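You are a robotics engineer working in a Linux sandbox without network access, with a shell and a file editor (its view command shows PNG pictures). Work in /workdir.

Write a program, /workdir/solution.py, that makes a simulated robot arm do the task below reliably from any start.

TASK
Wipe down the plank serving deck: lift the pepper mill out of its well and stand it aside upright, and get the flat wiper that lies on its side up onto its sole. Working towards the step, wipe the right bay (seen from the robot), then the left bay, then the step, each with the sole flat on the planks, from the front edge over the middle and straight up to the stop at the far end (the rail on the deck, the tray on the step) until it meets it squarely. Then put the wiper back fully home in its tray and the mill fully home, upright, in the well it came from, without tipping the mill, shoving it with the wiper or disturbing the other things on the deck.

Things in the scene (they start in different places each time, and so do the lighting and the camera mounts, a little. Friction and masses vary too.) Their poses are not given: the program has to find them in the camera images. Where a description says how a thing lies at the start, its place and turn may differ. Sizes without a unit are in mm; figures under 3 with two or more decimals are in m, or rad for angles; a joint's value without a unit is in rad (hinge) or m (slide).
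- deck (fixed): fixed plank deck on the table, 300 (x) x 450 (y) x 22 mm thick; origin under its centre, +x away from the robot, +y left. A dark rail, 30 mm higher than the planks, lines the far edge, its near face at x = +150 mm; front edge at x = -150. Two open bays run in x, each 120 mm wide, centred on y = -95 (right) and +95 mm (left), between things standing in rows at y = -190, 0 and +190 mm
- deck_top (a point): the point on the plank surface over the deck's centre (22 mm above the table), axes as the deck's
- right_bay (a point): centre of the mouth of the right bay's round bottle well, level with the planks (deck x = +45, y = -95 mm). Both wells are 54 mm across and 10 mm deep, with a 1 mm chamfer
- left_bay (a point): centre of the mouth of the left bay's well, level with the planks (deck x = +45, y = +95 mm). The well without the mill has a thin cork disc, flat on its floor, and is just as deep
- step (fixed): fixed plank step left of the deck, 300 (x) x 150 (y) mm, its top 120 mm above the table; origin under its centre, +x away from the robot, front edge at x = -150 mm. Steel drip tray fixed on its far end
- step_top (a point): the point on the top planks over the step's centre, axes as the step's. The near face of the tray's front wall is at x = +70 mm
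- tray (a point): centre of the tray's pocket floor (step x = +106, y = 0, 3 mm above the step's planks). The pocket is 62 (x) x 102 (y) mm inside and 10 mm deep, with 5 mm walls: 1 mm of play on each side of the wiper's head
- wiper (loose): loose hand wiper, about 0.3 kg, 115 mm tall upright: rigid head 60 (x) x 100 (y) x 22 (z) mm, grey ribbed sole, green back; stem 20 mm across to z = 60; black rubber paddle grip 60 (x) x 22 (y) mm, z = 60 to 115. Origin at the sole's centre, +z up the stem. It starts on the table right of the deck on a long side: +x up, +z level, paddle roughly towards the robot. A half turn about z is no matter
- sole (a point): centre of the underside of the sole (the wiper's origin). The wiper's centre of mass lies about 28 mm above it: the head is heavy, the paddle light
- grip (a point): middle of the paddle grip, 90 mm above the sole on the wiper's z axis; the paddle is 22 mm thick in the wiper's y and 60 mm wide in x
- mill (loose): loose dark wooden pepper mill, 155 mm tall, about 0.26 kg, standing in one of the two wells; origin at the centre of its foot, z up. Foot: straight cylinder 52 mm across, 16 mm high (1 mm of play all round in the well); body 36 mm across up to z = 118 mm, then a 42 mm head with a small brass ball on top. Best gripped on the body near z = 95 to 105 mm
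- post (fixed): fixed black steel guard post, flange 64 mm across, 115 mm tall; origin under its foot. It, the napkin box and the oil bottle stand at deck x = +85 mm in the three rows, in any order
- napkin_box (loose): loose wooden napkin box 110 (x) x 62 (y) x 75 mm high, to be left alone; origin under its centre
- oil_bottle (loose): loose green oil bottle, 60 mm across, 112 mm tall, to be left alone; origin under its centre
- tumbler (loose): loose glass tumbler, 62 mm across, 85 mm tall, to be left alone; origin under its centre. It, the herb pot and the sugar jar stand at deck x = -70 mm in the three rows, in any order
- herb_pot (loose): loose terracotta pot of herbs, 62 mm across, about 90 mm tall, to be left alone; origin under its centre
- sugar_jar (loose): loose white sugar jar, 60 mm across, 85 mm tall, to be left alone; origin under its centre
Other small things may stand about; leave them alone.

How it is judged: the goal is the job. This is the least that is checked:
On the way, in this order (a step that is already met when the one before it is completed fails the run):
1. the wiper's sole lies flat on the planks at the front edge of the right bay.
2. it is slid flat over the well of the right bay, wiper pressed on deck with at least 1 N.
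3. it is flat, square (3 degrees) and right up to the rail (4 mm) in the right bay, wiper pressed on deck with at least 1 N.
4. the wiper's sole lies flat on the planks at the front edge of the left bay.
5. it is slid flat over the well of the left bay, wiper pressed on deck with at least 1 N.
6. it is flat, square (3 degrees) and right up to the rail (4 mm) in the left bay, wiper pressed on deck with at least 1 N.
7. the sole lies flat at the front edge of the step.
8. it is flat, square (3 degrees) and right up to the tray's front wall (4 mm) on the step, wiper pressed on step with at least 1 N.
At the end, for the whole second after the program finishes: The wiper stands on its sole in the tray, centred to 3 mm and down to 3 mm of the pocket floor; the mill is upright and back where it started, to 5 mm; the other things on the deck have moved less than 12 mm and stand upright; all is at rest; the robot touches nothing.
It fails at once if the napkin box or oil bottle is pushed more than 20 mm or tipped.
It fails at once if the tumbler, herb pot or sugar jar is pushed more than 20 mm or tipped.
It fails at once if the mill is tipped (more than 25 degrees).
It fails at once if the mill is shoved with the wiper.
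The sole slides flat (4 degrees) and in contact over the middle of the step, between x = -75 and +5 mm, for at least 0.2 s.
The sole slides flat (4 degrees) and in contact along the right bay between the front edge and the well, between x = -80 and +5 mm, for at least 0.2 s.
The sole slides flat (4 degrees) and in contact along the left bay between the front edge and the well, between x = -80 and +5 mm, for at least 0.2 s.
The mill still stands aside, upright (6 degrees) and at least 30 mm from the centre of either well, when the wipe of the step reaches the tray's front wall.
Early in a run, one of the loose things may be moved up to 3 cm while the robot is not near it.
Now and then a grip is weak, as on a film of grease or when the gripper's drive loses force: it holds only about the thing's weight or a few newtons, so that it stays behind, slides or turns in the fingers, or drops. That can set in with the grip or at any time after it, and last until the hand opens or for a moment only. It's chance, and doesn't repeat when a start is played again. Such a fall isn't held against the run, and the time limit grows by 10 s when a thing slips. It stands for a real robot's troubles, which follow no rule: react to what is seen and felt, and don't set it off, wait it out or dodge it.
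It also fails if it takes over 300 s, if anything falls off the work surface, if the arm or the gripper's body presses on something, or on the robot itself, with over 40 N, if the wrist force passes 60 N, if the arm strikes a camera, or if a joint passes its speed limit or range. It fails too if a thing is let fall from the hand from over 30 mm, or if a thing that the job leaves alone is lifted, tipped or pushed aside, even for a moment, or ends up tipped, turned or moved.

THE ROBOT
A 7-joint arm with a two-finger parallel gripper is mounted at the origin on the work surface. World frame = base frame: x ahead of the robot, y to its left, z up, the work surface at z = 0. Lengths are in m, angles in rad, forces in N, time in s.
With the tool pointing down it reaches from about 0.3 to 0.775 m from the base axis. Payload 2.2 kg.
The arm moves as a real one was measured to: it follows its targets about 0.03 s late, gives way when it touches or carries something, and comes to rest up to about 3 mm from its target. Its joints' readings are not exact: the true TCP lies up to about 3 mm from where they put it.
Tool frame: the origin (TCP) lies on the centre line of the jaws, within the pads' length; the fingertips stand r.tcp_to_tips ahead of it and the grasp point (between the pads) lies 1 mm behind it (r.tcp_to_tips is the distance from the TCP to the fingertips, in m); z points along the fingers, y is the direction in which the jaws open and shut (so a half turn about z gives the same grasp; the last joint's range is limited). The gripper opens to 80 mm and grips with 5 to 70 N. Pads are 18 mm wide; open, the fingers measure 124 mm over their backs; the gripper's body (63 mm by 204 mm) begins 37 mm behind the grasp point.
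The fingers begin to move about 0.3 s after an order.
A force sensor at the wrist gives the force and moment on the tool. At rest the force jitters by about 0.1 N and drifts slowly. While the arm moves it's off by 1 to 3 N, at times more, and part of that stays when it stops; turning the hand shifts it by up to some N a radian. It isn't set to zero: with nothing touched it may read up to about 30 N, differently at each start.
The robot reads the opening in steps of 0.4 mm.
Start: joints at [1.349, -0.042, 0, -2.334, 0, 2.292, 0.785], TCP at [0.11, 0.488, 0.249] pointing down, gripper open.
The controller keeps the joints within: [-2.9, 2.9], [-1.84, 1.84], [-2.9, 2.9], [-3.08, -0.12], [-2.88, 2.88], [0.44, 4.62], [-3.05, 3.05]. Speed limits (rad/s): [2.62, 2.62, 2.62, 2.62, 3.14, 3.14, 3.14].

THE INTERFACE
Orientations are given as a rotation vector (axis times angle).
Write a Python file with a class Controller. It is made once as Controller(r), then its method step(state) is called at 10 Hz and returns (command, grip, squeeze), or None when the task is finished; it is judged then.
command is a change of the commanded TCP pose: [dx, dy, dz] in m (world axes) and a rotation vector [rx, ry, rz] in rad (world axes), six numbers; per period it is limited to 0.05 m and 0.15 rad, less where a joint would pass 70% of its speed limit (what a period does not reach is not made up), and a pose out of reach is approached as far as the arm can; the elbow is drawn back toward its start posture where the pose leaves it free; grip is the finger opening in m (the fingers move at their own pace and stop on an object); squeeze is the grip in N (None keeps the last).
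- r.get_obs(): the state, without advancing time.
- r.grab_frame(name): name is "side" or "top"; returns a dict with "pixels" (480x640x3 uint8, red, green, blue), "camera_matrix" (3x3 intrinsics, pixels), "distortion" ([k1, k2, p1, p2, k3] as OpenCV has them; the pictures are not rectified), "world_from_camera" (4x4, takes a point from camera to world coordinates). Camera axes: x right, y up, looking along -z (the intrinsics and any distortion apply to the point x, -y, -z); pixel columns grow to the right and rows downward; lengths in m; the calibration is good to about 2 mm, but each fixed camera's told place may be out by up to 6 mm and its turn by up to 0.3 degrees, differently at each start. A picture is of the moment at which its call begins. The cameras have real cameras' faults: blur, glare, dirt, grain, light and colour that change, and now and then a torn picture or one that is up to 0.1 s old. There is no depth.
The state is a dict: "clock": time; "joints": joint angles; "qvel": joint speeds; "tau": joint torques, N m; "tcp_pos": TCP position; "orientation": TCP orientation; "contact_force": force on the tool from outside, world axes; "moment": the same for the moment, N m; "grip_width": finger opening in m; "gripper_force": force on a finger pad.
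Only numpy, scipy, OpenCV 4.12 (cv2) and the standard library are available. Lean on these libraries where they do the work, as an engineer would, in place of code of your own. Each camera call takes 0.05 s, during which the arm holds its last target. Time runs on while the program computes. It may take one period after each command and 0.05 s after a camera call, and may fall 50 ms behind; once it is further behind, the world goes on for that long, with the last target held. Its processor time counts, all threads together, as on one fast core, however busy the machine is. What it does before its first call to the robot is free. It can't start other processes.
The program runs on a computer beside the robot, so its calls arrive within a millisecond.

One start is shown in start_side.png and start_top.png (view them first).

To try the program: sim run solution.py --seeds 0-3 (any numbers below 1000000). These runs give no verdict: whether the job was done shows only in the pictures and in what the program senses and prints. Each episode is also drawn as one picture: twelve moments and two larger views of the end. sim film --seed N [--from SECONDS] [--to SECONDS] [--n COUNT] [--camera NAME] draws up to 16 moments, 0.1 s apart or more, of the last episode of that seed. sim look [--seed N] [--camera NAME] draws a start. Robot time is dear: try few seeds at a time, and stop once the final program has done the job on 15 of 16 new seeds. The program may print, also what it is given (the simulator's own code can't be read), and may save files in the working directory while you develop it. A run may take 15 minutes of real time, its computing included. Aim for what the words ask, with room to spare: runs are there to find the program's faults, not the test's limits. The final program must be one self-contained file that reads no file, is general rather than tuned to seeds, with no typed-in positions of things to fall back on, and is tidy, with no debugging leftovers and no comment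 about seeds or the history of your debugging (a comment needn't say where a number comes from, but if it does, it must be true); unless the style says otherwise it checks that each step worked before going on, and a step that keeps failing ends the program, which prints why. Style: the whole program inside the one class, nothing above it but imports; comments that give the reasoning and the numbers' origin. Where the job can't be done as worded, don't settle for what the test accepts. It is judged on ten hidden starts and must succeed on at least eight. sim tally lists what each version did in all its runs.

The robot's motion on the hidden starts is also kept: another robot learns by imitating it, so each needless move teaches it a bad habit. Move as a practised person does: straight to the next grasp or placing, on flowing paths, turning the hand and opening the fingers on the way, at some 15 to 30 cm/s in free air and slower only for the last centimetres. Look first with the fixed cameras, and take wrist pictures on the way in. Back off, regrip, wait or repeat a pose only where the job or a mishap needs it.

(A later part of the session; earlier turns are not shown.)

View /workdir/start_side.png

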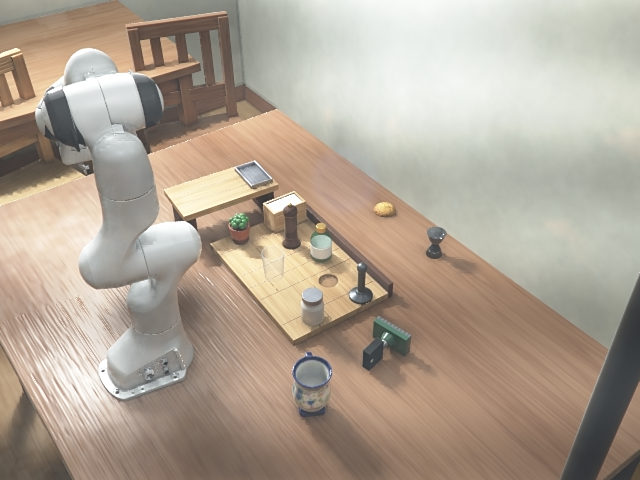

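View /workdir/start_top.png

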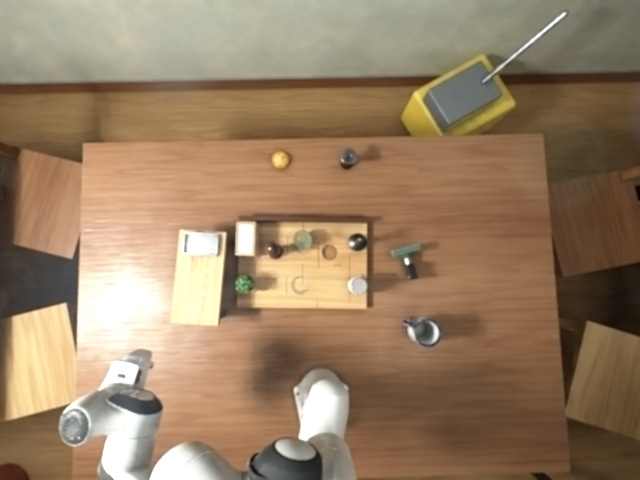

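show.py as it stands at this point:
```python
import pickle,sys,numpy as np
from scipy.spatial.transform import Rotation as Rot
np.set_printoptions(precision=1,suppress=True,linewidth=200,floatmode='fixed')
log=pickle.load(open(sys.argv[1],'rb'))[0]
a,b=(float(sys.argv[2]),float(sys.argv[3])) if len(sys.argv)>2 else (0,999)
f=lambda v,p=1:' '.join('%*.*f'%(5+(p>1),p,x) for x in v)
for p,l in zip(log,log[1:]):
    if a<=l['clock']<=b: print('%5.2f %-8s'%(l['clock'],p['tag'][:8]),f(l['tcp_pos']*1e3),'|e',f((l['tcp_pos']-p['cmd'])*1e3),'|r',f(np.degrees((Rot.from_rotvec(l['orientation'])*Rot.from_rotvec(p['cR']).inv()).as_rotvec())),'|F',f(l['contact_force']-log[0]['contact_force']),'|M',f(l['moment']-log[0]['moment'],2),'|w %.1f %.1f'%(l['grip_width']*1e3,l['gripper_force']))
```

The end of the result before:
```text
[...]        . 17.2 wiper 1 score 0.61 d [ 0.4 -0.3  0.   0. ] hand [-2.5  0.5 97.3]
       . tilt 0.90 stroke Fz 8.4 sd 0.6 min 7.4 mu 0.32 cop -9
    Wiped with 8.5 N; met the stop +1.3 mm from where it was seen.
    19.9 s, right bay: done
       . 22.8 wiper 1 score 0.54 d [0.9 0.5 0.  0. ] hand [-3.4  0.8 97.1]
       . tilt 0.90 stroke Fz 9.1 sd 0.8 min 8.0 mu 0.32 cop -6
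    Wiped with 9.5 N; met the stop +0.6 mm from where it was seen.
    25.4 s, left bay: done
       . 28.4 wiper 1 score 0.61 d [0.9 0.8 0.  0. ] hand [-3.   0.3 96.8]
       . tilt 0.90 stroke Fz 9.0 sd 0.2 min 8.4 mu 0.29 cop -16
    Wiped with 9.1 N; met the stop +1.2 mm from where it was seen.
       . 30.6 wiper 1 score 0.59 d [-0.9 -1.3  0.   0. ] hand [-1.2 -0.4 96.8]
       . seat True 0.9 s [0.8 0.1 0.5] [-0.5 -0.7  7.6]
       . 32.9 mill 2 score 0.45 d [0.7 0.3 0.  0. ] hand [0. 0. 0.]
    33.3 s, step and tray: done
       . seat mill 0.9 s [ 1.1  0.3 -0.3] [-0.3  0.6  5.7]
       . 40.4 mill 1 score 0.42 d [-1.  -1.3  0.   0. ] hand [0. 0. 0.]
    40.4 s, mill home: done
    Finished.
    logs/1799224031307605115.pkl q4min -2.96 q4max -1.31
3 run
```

```bash
cd /workdir && python3 show.py logs/1799224042574424174.pkl 12.6 24.3; python3 pitch.py logs/1799224042574424174.pkl
```

View /workdir/pics/o.png

```text
12.68 right_wi 540.7 -396.2 101.2 |e  -4.6   2.4  -0.7 |r   0.0  -0.1   0.0 |F   2.2  -1.4  -2.7 |M   0.01   0.09   0.14 |w 22.1 5.0
12.78 right_wi 551.8 -396.3  99.7 |e  -3.5   2.2  -0.6 |r   0.0  -0.1   0.0 |F   2.5  -0.9  -2.0 |M   0.02   0.08   0.14 |w 22.1 5.0
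12.88 right_wi 559.4 -396.4  97.9 |e  -2.2   2.0  -0.8 |r   0.0  -0.1   0.0 |F   2.3  -0.8  -2.1 |M   0.07   0.06   0.11 |w 22.1 5.0
12.97 right_wi 563.2 -396.5  96.8 |e  -0.7   1.8  -1.2 |r   0.1  -0.1   0.0 |F   2.5  -0.4  -1.3 |M   0.10   0.04   0.13 |w 22.1 5.0
13.07 right_wi 564.2 -397.3  97.5 |e   0.3   1.1  -0.5 |r  -0.0  -0.1   0.0 |F   2.5  -1.0   0.5 |M  -0.00  -0.04   0.13 |w 26.1 0.0
13.18 close    564.0 -397.5  97.6 |e   0.1   0.8  -0.4 |r  -0.0  -0.1   0.0 |F   2.3  -1.0  -0.3 |M   0.03  -0.00   0.12 |w 26.9 0.0
13.28 close    564.0 -397.5  97.6 |e   0.1   0.8  -0.4 |r  -0.0  -0.1   0.0 |F   2.3  -0.9  -0.1 |M   0.02  -0.02   0.12 |w 26.9 0.0
13.38 close    564.0 -397.4  97.6 |e   0.1   0.9  -0.4 |r  -0.0  -0.1   0.0 |F   2.4  -0.8  -0.1 |M   0.02  -0.02   0.13 |w 26.9 0.0
13.47 close    564.1 -397.3  97.6 |e   0.2   1.0  -0.4 |r  -0.0  -0.1   0.0 |F   3.1  -1.2  -0.5 |M  -0.01  -0.16   0.13 |w 21.3 70.1
13.62 move     564.1 -397.3  97.6 |e   0.2   1.0  -1.6 |r  -0.0   0.1  -0.0 |F   2.7  -0.7  -1.7 |M  -0.01  -0.09   0.15 |w 21.3 70.0
13.72 move     564.1 -397.6  98.8 |e   0.2   0.7  -4.9 |r   0.0   0.3  -0.1 |F   2.4  -1.3  -4.4 |M   0.01  -0.04   0.12 |w 21.3 70.0
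13.82 move     564.7 -398.3 106.1 |e   0.9  -0.1  -7.9 |r  -0.1   0.1  -0.1 |F   2.5  -1.0  -4.4 |M  -0.02  -0.08   0.14 |w 21.3 70.0
13.93 move     564.9 -398.3 121.8 |e   1.3  -0.2  -9.1 |r  -0.2  -0.0  -0.1 |F   2.4  -1.5  -5.0 |M   0.03  -0.04   0.12 |w 21.3 70.0
14.03 move     564.6 -397.9 144.6 |e   1.2  -0.0  -9.1 |r  -0.2  -0.1  -0.1 |F   3.0  -1.0  -4.7 |M  -0.01  -0.06   0.12 |w 21.3 70.0
14.12 move     563.6 -396.9 171.1 |e   1.5  -0.3  -8.7 |r  -0.1  -0.2  -0.1 |F   2.7  -1.0  -4.5 |M  -0.02  -0.06   0.14 |w 21.3 58.4
14.22 move     561.1 -394.1 198.2 |e   3.1  -2.0  -7.3 |r  -0.0  -0.2   0.0 |F   1.9  -2.1  -2.8 |M  -0.08  -0.10   0.11 |w 21.3 58.2
14.32 move     554.9 -387.3 222.0 |e   5.1  -4.4  -4.9 |r   0.1  -0.1   0.0 |F   3.2  -1.4  -2.4 |M  -0.11  -0.14   0.12 |w 21.3 58.2
14.43 move     543.4 -374.6 239.2 |e   6.7  -6.2  -2.6 |r   0.2   0.0   0.0 |F   4.2  -2.0  -1.7 |M  -0.14  -0.13   0.13 |w 21.3 58.2
14.53 move     527.4 -356.1 248.8 |e   7.0  -6.0  -0.7 |r   0.4   0.3   0.0 |F   2.9  -0.9  -3.4 |M  -0.05  -0.06   0.14 |w 21.3 58.2
14.62 move     509.7 -335.4 252.3 |e   7.4  -5.7   0.1 |r   0.4   0.3   0.0 |F   3.1  -1.6  -2.6 |M  -0.02  -0.09   0.12 |w 21.3 58.2
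14.72 move     490.7 -314.5 251.9 |e   6.8  -5.3  -0.7 |r   0.4   0.4   0.0 |F   3.5  -1.5  -2.5 |M   0.01  -0.02   0.13 |w 21.3 58.2
14.82 move     472.0 -293.9 251.0 |e   6.5  -5.3  -1.6 |r   0.4   0.4   0.0 |F   1.7  -0.8  -2.6 |M  -0.01  -0.03   0.13 |w 21.3 58.2
14.93 move     453.7 -273.3 251.2 |e   6.5  -5.4  -1.4 |r   0.4   0.4   0.1 |F   2.2  -1.3  -4.0 |M  -0.02  -0.05   0.13 |w 21.3 58.2
15.03 move     435.2 -252.7 251.5 |e   6.4  -5.3  -1.1 |r   0.3   0.4   0.1 |F   3.0  -1.7  -3.0 |M  -0.00  -0.03   0.14 |w 21.3 58.2
15.12 move     416.5 -232.2 251.5 |e   6.0  -5.5  -1.1 |r   0.2   0.5   0.1 |F   1.4  -1.9  -3.0 |M   0.01  -0.03   0.14 |w 21.3 58.2
15.22 move     397.9 -211.7 251.3 |e   5.9  -5.6  -1.3 |r   0.1   0.5   0.1 |F   2.4  -2.2  -2.7 |M  -0.00  -0.03   0.14 |w 21.3 58.2
15.32 move     379.5 -191.1 251.0 |e   5.8  -5.5  -0.7 |r   0.1   0.5   0.1 |F   2.6  -0.4  -2.2 |M   0.00  -0.04   0.14 |w 21.3 58.2
15.43 move     361.2 -170.8 248.8 |e   5.2  -5.0   1.2 |r   0.1   0.5   0.1 |F   3.3  -0.9  -1.6 |M   0.02  -0.02   0.13 |w 21.3 58.2
15.53 move     344.1 -152.0 241.3 |e   3.4  -3.4   3.7 |r   0.1   0.5   0.1 |F   2.3  -0.3  -2.2 |M   0.08   0.01   0.13 |w 21.3 58.2
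15.62 move     330.3 -137.3 226.7 |e   0.9  -1.4   5.6 |r   0.1   0.5   0.1 |F   2.0  -0.6  -2.3 |M   0.09   0.05   0.13 |w 21.3 58.2
15.72 move     321.2 -128.3 206.9 |e  -1.8   0.4   5.8 |r   0.0   0.5   0.1 |F   1.7  -0.6  -3.6 |M   0.10   0.05   0.13 |w 21.3 58.2
15.82 move     316.9 -124.5 186.4 |e  -3.3   1.2   5.4 |r   0.0   0.4   0.1 |F   2.4   0.2  -3.9 |M   0.07   0.07   0.12 |w 21.3 58.2
15.93 move     316.6 -123.9 167.3 |e  -3.0   1.0   3.6 |r   0.1   0.4   0.0 |F   2.3  -0.2  -3.5 |M   0.03   0.01   0.14 |w 21.3 58.2
16.02 move     317.6 -124.0 151.9 |e  -1.9   0.8   2.3 |r   0.1   0.4   0.0 |F   2.6  -1.1  -4.3 |M  -0.01  -0.04   0.12 |w 21.3 58.2
16.12 move     318.1 -123.8 140.5 |e  -1.4   1.0   1.6 |r   0.2   0.3   0.0 |F   2.4  -0.8  -4.0 |M  -0.01  -0.03   0.15 |w 21.3 58.2
16.23 move     318.1 -123.5 132.6 |e  -1.4   1.3   0.9 |r   0.2   0.3   0.0 |F   2.5  -0.6  -3.6 |M   0.00  -0.01   0.12 |w 21.3 58.2
16.32 move     318.3 -123.4 127.5 |e  -1.2   1.5   0.3 |r   0.2   0.2  -0.0 |F   2.0  -1.4  -3.2 |M   0.00  -0.02   0.12 |w 21.3 58.2
16.43 touch    318.5 -123.6 124.8 |e  -1.6   2.0  -0.2 |r   0.2   0.2  -0.0 |F   2.5  -1.2  -3.5 |M  -0.00  -0.00   0.13 |w 21.3 58.2
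16.52 touch    318.8 -124.3 123.2 |e  -1.9   1.9   0.5 |r   0.2   0.1  -0.0 |F   2.2  -1.3  -2.8 |M  -0.00  -0.00   0.13 |w 21.3 58.2
16.62 touch    319.3 -124.8 121.3 |e  -1.7   1.8   0.7 |r   0.2   0.1  -0.0 |F   2.9  -1.0  -2.8 |M  -0.00  -0.02   0.14 |w 21.3 58.2
16.73 touch    320.2 -125.1 119.2 |e  -1.0   1.6   0.8 |r   0.1   0.1  -0.0 |F   2.9   0.0   0.3 |M   0.16  -0.06   0.12 |w 21.3 58.2
16.82 touch    321.0 -125.4 118.7 |e  -0.2   1.3   2.6 |r   0.1  -0.0  -0.0 |F   0.9   0.4   5.1 |M   0.26   0.25   0.13 |w 21.3 58.2
16.98 move     321.4 -125.4 118.3 |e  -0.9   1.3   2.1 |r   0.1  -0.1  -0.0 |F   0.9   0.5   4.7 |M   0.34   0.28   0.14 |w 21.3 58.2
17.07 move     323.4 -125.6 118.2 |e  -3.4   1.0   2.3 |r   0.0  -0.1  -0.0 |F  -0.7  -0.3   5.1 |M   0.16   0.52   0.12 |w 21.3 58.2
17.18 move     330.6 -125.9 118.2 |e  -5.7   0.4   2.5 |r  -0.1  -0.2  -0.0 |F  -3.9   0.1  13.1 |M   0.25   1.51   0.14 |w 21.3 70.0
17.27 move     343.4 -126.1 118.0 |e  -6.4  -0.0   2.3 |r  -0.1  -0.2  -0.0 |F  -4.3   0.0  17.6 |M   0.26   1.29   0.14 |w 21.3 70.0
17.38 move     359.5 -125.9 118.2 |e  -5.8  -0.1   2.7 |r  -0.1  -0.2  -0.0 |F   3.5  -2.7  -1.9 |M  -0.09  -0.22   0.12 |w 21.3 70.0
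17.48 move     375.4 -125.2 118.0 |e  -5.4   0.2   2.3 |r  -0.1  -0.2  -0.0 |F  -7.4   0.3  26.9 |M   0.25   2.54   0.17 |w 21.3 70.0
17.57 move     390.8 -124.9 118.2 |e  -5.6   0.1   2.7 |r  -0.1  -0.2  -0.0 |F   3.5  -1.7  -1.7 |M  -0.00  -0.10   0.13 |w 21.3 70.0
17.68 move     406.2 -124.4 117.7 |e  -5.9   0.3   2.1 |r  -0.0  -0.2  -0.0 |F -11.2   2.1  38.0 |M   0.48   2.77   0.11 |w 21.3 70.0
17.77 move     421.9 -124.0 118.1 |e  -5.7   0.4   2.7 |r  -0.0  -0.2  -0.0 |F   3.2  -1.7  -1.1 |M  -0.13  -0.25   0.13 |w 21.3 70.0
17.88 move     437.5 -123.2 117.7 |e  -5.7   0.8   2.1 |r   0.0  -0.2   0.0 |F   1.1  -1.0   3.0 |M   0.02   0.37   0.12 |w 21.3 70.0
17.98 move     453.1 -122.7 117.9 |e  -5.7   1.0   2.6 |r   0.0  -0.2   0.0 |F   3.6  -1.5  -0.4 |M  -0.15  -0.27   0.15 |w 21.3 70.0
18.07 move     468.5 -122.2 117.6 |e  -5.9   1.1   2.2 |r   0.1  -0.3   0.0 |F -10.1   0.1  32.5 |M   0.31   2.54   0.11 |w 21.3 70.0
18.18 move     484.0 -121.9 117.8 |e  -6.0   1.0   2.6 |r   0.1  -0.3   0.0 |F   1.8  -1.7  -1.6 |M  -0.04  -0.04   0.14 |w 21.3 70.0
18.27 move     499.8 -121.6 117.9 |e  -5.8   1.0   2.7 |r   0.1  -0.3   0.0 |F   3.0  -1.9  -1.7 |M  -0.05  -0.09   0.13 |w 21.3 70.0
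18.38 move     515.1 -121.2 118.0 |e  -5.5   1.1   2.5 |r   0.1  -0.3   0.0 |F   1.9  -0.7  -1.2 |M   0.07   0.19   0.09 |w 21.3 70.0
18.48 move     529.0 -120.8 117.7 |e  -4.8   1.2   2.2 |r   0.1  -0.2   0.0 |F  -2.6  -0.3  12.8 |M   0.22   0.89   0.12 |w 21.3 70.0
18.57 move     540.7 -120.7 118.0 |e  -3.5   1.1   2.8 |r   0.1  -0.2   0.0 |F   2.8  -0.5  -1.4 |M   0.02  -0.08   0.11 |w 21.3 70.0
18.68 move     549.0 -120.6 118.0 |e  -2.4   1.1   2.5 |r   0.1  -0.2   0.0 |F   3.8  -1.7  -1.3 |M  -0.10  -0.28   0.15 |w 21.3 70.0
18.77 move     554.1 -120.5 117.9 |e  -1.7   1.0   2.4 |r   0.1  -0.1   0.0 |F   3.1  -1.5  -1.3 |M  -0.06  -0.18   0.14 |w 21.3 70.0
18.88 touch    556.7 -120.7 117.8 |e  -1.2   1.3   2.3 |r   0.1  -0.1   0.0 |F  -3.2   0.7  15.0 |M   0.46   1.13   0.15 |w 21.3 70.0
18.98 touch    558.4 -121.1 117.8 |e  -1.8   1.3   2.3 |r   0.0  -0.1   0.0 |F  -0.8  -0.2   7.6 |M   0.24   0.60   0.15 |w 21.3 70.0
19.07 touch    560.4 -121.5 117.9 |e  -2.0   1.0   2.4 |r  -0.0  -0.1   0.1 |F   2.2  -1.2  -0.0 |M  -0.03   0.01   0.16 |w 21.3 70.0
19.18 touch    562.8 -121.9 117.9 |e  -1.8   0.7   2.4 |r  -0.0  -0.1   0.1 |F  -1.6   0.1   9.3 |M   0.43   0.92   0.17 |w 21.3 70.0
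19.27 touch    565.0 -122.0 117.9 |e  -1.8   0.5   2.4 |r  -0.0  -0.1   0.1 |F   2.4  -1.5   0.4 |M  -0.00   0.05   0.15 |w 21.3 70.0
19.38 touch    567.1 -122.0 117.9 |e  -1.9   0.5   2.3 |r  -0.1  -0.1   0.1 |F  -2.0  -0.9  11.1 |M   0.13   0.87   0.13 |w 21.3 70.0
19.48 touch    568.8 -121.9 118.0 |e  -2.4   0.5   2.5 |r  -0.0   0.0   0.0 |F  -2.0  -0.9   5.8 |M   0.12   0.97   0.05 |w 21.3 70.0
19.57 touch    569.6 -121.9 118.2 |e  -3.8   0.5   2.7 |r  -0.0   0.2  -0.0 |F  -3.8  -0.8   7.0 |M   0.18   1.57  -0.02 |w 21.3 70.0
19.68 wipe     570.0 -121.9 118.3 |e  -3.4   0.5   2.8 |r  -0.0   0.4  -0.1 |F  -4.1  -0.8   7.1 |M   0.20   1.66  -0.00 |w 21.3 70.0
19.77 release  569.6 -121.9 118.3 |e  -0.4   0.0  -0.0 |r   0.0   0.4  -0.1 |F  -0.3  -1.7   2.0 |M  -0.00   0.76   0.06 |w 21.3 70.0
19.88 release  569.1 -121.9 118.2 |e  -0.9   0.0  -0.1 |r  -0.0   0.3  -0.1 |F  -0.5  -1.3   2.0 |M  -0.03   0.63   0.08 |w 21.3 70.0
19.98 release  569.1 -121.9 118.2 |e  -0.9   0.0  -0.1 |r  -0.0   0.3  -0.1 |F   0.2  -1.7   1.8 |M  -0.02   0.62   0.08 |w 21.3 70.0
20.07 release  569.8 -121.4 118.4 |e  -0.2   0.5   0.1 |r  -0.0   0.1  -0.1 |F   2.3  -1.2   0.1 |M   0.00   0.02   0.12 |w 27.7 0.0
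20.18 release  569.9 -120.9 118.4 |e  -0.0   1.0   0.2 |r  -0.0   0.1  -0.1 |F   2.4  -1.2  -0.0 |M   0.05   0.04   0.13 |w 37.1 0.0
20.27 release  569.9 -121.2 118.4 |e  -0.1   0.7   0.1 |r  -0.0   0.1  -0.1 |F   2.2  -0.7   0.1 |M   0.01   0.04   0.14 |w 47.0 0.0
20.64 reach    569.8 -121.4 118.4 |e   0.4   0.5  -0.0 |r  -0.1  -0.1  -0.0 |F   2.3  -1.2  -0.0 |M   0.01   0.02   0.14 |w 66.0 0.0
20.74 reach    568.6 -121.5 117.8 |e   1.5   0.3  -0.9 |r  -0.0  -0.1   0.1 |F   2.8  -1.2  -0.2 |M   0.02   0.02   0.14 |w 66.0 0.0
20.84 reach    566.1 -121.6 117.8 |e   2.1   0.2  -1.5 |r   0.0  -0.1   0.1 |F   2.2  -1.0  -0.1 |M   0.01   0.01   0.12 |w 66.0 0.0
20.94 reach    562.7 -121.5 118.8 |e   1.6   0.2  -0.9 |r  -0.0  -0.1   0.1 |F   2.2  -1.4   0.3 |M   0.02   0.01   0.13 |w 66.0 0.0
21.04 reach    560.3 -121.3 119.6 |e   0.5   0.4  -0.3 |r  -0.0  -0.1   0.1 |F   2.5  -1.2   0.3 |M   0.02   0.05   0.12 |w 66.0 0.0
21.14 reach    559.5 -121.1 119.5 |e  -0.0   0.5  -0.5 |r  -0.0  -0.1   0.1 |F   2.7  -1.0   0.1 |M   0.02   0.01   0.13 |w 66.0 0.0
21.24 close    559.0 -121.0 119.4 |e  -0.5   0.6  -0.6 |r  -0.0  -0.1   0.1 |F   2.3  -1.0  -0.4 |M   0.01   0.01   0.14 |w 66.0 0.0
21.34 close    558.9 -121.0 119.8 |e  -0.6   0.7  -0.2 |r  -0.0  -0.1   0.1 |F   2.4  -1.0   0.0 |M   0.01  -0.00   0.14 |w 59.6 0.0
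21.44 close    558.8 -121.0 120.2 |e  -0.7   0.7   0.2 |r  -0.0  -0.1   0.1 |F   2.5  -0.7  -0.2 |M   0.03  -0.02   0.13 |w 50.2 0.0
21.54 close    558.6 -120.9 120.4 |e  -0.9   0.8   0.4 |r  -0.0  -0.1   0.1 |F   2.2  -0.8  -0.2 |M   0.02  -0.02   0.14 |w 40.3 0.0
21.64 close    558.6 -120.9 120.4 |e  -0.9   0.8   0.4 |r   0.0  -0.2   0.1 |F   2.3  -1.0  -0.4 |M   0.01  -0.02   0.13 |w 30.4 0.0
21.74 close    558.7 -121.1 120.3 |e  -0.8   0.6   0.3 |r   0.0  -0.1   0.0 |F   3.3  -1.5  -1.7 |M  -0.05  -0.13   0.14 |w 21.3 70.0
21.89 move     558.7 -121.1 120.3 |e   0.1   0.5  -0.3 |r   0.0   0.2   0.0 |F   2.3  -1.3  -0.3 |M   0.03  -0.02   0.11 |w 21.3 70.0
21.99 move     557.7 -121.0 120.4 |e   2.7   0.4  -2.4 |r   0.0   0.3  -0.0 |F   3.6  -1.6  -2.7 |M   0.02  -0.16   0.13 |w 21.3 70.0
22.09 move     551.1 -120.6 121.9 |e   4.8   0.4  -4.9 |r  -0.0   0.4  -0.1 |F   3.9  -1.2  -3.8 |M   0.01  -0.12   0.12 |w 21.3 70.0
22.19 move     538.5 -120.1 127.1 |e   7.3   0.6  -4.1 |r  -0.0   0.4  -0.1 |F   3.9  -0.8  -2.7 |M   0.02  -0.16   0.14 |w 21.3 70.0
22.29 move     518.7 -119.9 132.6 |e   8.8   0.7  -1.9 |r  -0.0   0.4  -0.1 |F   4.6  -1.1  -2.9 |M   0.03  -0.12   0.13 |w 21.3 70.0
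22.39 move     493.6 -120.3 134.6 |e   8.8   0.4  -1.4 |r  -0.0   0.6  -0.1 |F   3.1  -1.5  -2.5 |M   0.02  -0.06   0.13 |w 21.3 70.0
22.49 move     466.4 -120.7 134.4 |e   8.4   0.3  -1.9 |r  -0.0   0.6  -0.1 |F   3.5  -1.4  -2.8 |M  -0.00  -0.03   0.14 |w 21.3 70.0
22.59 move     439.3 -120.8 134.1 |e   7.8   0.5  -2.2 |r   0.0   0.6  -0.1 |F   3.3  -0.6  -1.5 |M   0.01  -0.01   0.14 |w 21.3 70.0
22.69 move     413.5 -120.9 134.4 |e   7.1   0.6  -1.9 |r   0.0   0.5  -0.1 |F   2.2  -1.2  -3.4 |M   0.02   0.02   0.15 |w 21.3 70.0
22.79 move     389.5 -121.0 134.7 |e   6.0   0.7  -1.6 |r   0.0   0.5  -0.1 |F   3.0  -1.8  -2.6 |M  -0.01   0.04   0.15 |w 21.3 70.0
22.89 move     368.5 -121.0 134.7 |e   4.7   0.9  -1.5 |r   0.1   0.5  -0.1 |F   2.4  -1.4  -3.0 |M  -0.01   0.04   0.13 |w 21.3 70.0
22.99 move     351.1 -120.8 134.5 |e   3.8   1.3  -1.3 |r   0.1   0.4  -0.2 |F   1.5  -0.1  -2.9 |M  -0.01   0.05   0.13 |w 21.3 70.0
23.09 move     337.0 -120.7 133.8 |e   2.9   1.6  -0.9 |r   0.2   0.4  -0.2 |F   3.0  -1.4  -3.7 |M   0.00   0.03   0.13 |w 21.3 70.0
23.19 move     326.0 -120.6 132.5 |e   1.8   1.7  -0.5 |r   0.2   0.3  -0.2 |F   2.4  -1.1  -3.3 |M  -0.01   0.04   0.13 |w 21.3 70.0
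23.29 move     318.7 -120.6 130.2 |e   0.3   1.8  -0.2 |r   0.2   0.3  -0.2 |F   2.2  -1.4  -2.9 |M  -0.01   0.06   0.13 |w 21.3 70.0
23.39 move     315.2 -120.5 127.9 |e  -0.7   2.0   0.2 |r   0.1   0.2  -0.1 |F   1.9  -1.0  -3.4 |M   0.01   0.05   0.13 |w 21.3 70.0
23.49 touch    314.5 -120.6 126.3 |e  -1.7   2.7   0.8 |r   0.1   0.2  -0.1 |F   2.6  -1.0  -2.8 |M   0.02   0.01   0.13 |w 21.3 70.0
23.59 touch    314.9 -121.5 123.9 |e  -1.7   2.7   0.6 |r   0.1   0.2  -0.1 |F   2.3  -1.2  -2.8 |M   0.02   0.00   0.12 |w 21.3 70.0
23.69 touch    315.5 -122.4 121.3 |e  -1.5   2.3   0.2 |r   0.1   0.2  -0.1 |F   2.2  -1.3  -3.2 |M  -0.03  -0.03   0.13 |w 21.3 52.5
23.79 touch    316.6 -123.0 120.0 |e  -0.5   1.8   1.1 |r   0.0   0.1  -0.1 |F   1.8   0.3   1.7 |M   0.22   0.13   0.14 |w 21.7 21.1
23.89 touch    316.8 -123.1 119.2 |e  -0.3   1.7   2.5 |r   0.0   0.0  -0.1 |F   2.2   0.3   2.2 |M   0.33  -0.01   0.13 |w 21.7 20.8
24.04 release  316.7 -123.1 117.9 |e  -0.1  -0.0  -1.3 |r  -0.0   0.1  -0.1 |F   2.8  -1.3  -2.7 |M  -0.04  -0.05   0.13 |w 21.7 20.8
24.14 release  316.6 -123.0 118.1 |e  -0.1   0.0  -1.0 |r   0.0   0.1  -0.1 |F   2.4  -1.4  -2.4 |M  -0.05  -0.01   0.13 |w 21.7 20.8
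24.24 release  316.6 -123.0 118.3 |e  -0.2   0.1  -0.9 |r   0.0   0.1  -0.1 |F   2.5  -1.4  -1.8 |M  -0.05  -0.02   0.14 |w 21.7 20.8
13.5 wiper sole-tcp [ -2.99   0.91 -97.56] dyaw,pitch [1.11 1.67] hand pitch -0.06 in step [ 146.75 -693.37    0.  ]
16.8 wiper sole-tcp [ -4.81   0.1  -96.67] dyaw,pitch [-0.21 -0.69] hand pitch -0.93 in step [ -80.82 -408.67   22.  ]
21.7 wiper sole-tcp [  0.51   1.09 -98.34] dyaw,pitch [ 0.25 -1.42] hand pitch -0.14 in step [ 160.83 -417.21   22.  ]
23.9 wiper sole-tcp [  0.02  -0.1  -97.16] dyaw,pitch [0.33 0.48] hand pitch -0.86 in step [ -80.2  -406.66   22.  ]
25.8 wiper sole-tcp [  0.1   -0.24 -98.19] dyaw,pitch [0.27 0.47] hand pitch -0.07 in step [ -80.12 -405.92   22.  ]
26.8 wiper sole-tcp [ -1.28   0.16 -98.07] dyaw,pitch [0.25 0.74] hand pitch -0.77 in step [ -80.68 -407.51   22.  ]
32.4 wiper sole-tcp [ -1.75   0.48 -97.98] dyaw,pitch [-0.11  0.47] hand pitch -0.85 in step [ -69.6  -217.57   22.  ]
38.0 wiper sole-tcp [ -3.06  -0.07 -97.7 ] dyaw,pitch [-0.13 -0.74] hand pitch -0.99 in step [-120.9    -0.21  120.  ]
40.2 wiper sole-tcp [ -3.82  -0.5  -97.69] dyaw,pitch [-0.41 -0.01] hand pitch -0.82 in step [ 40.79  -0.9  120.4 ]
42.5 mill sole-tcp [ -2.88   0.13 -98.33] dyaw,pitch [0.83 0.52] hand pitch -1.00 in step [106.89   1.53 123.  ]
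```

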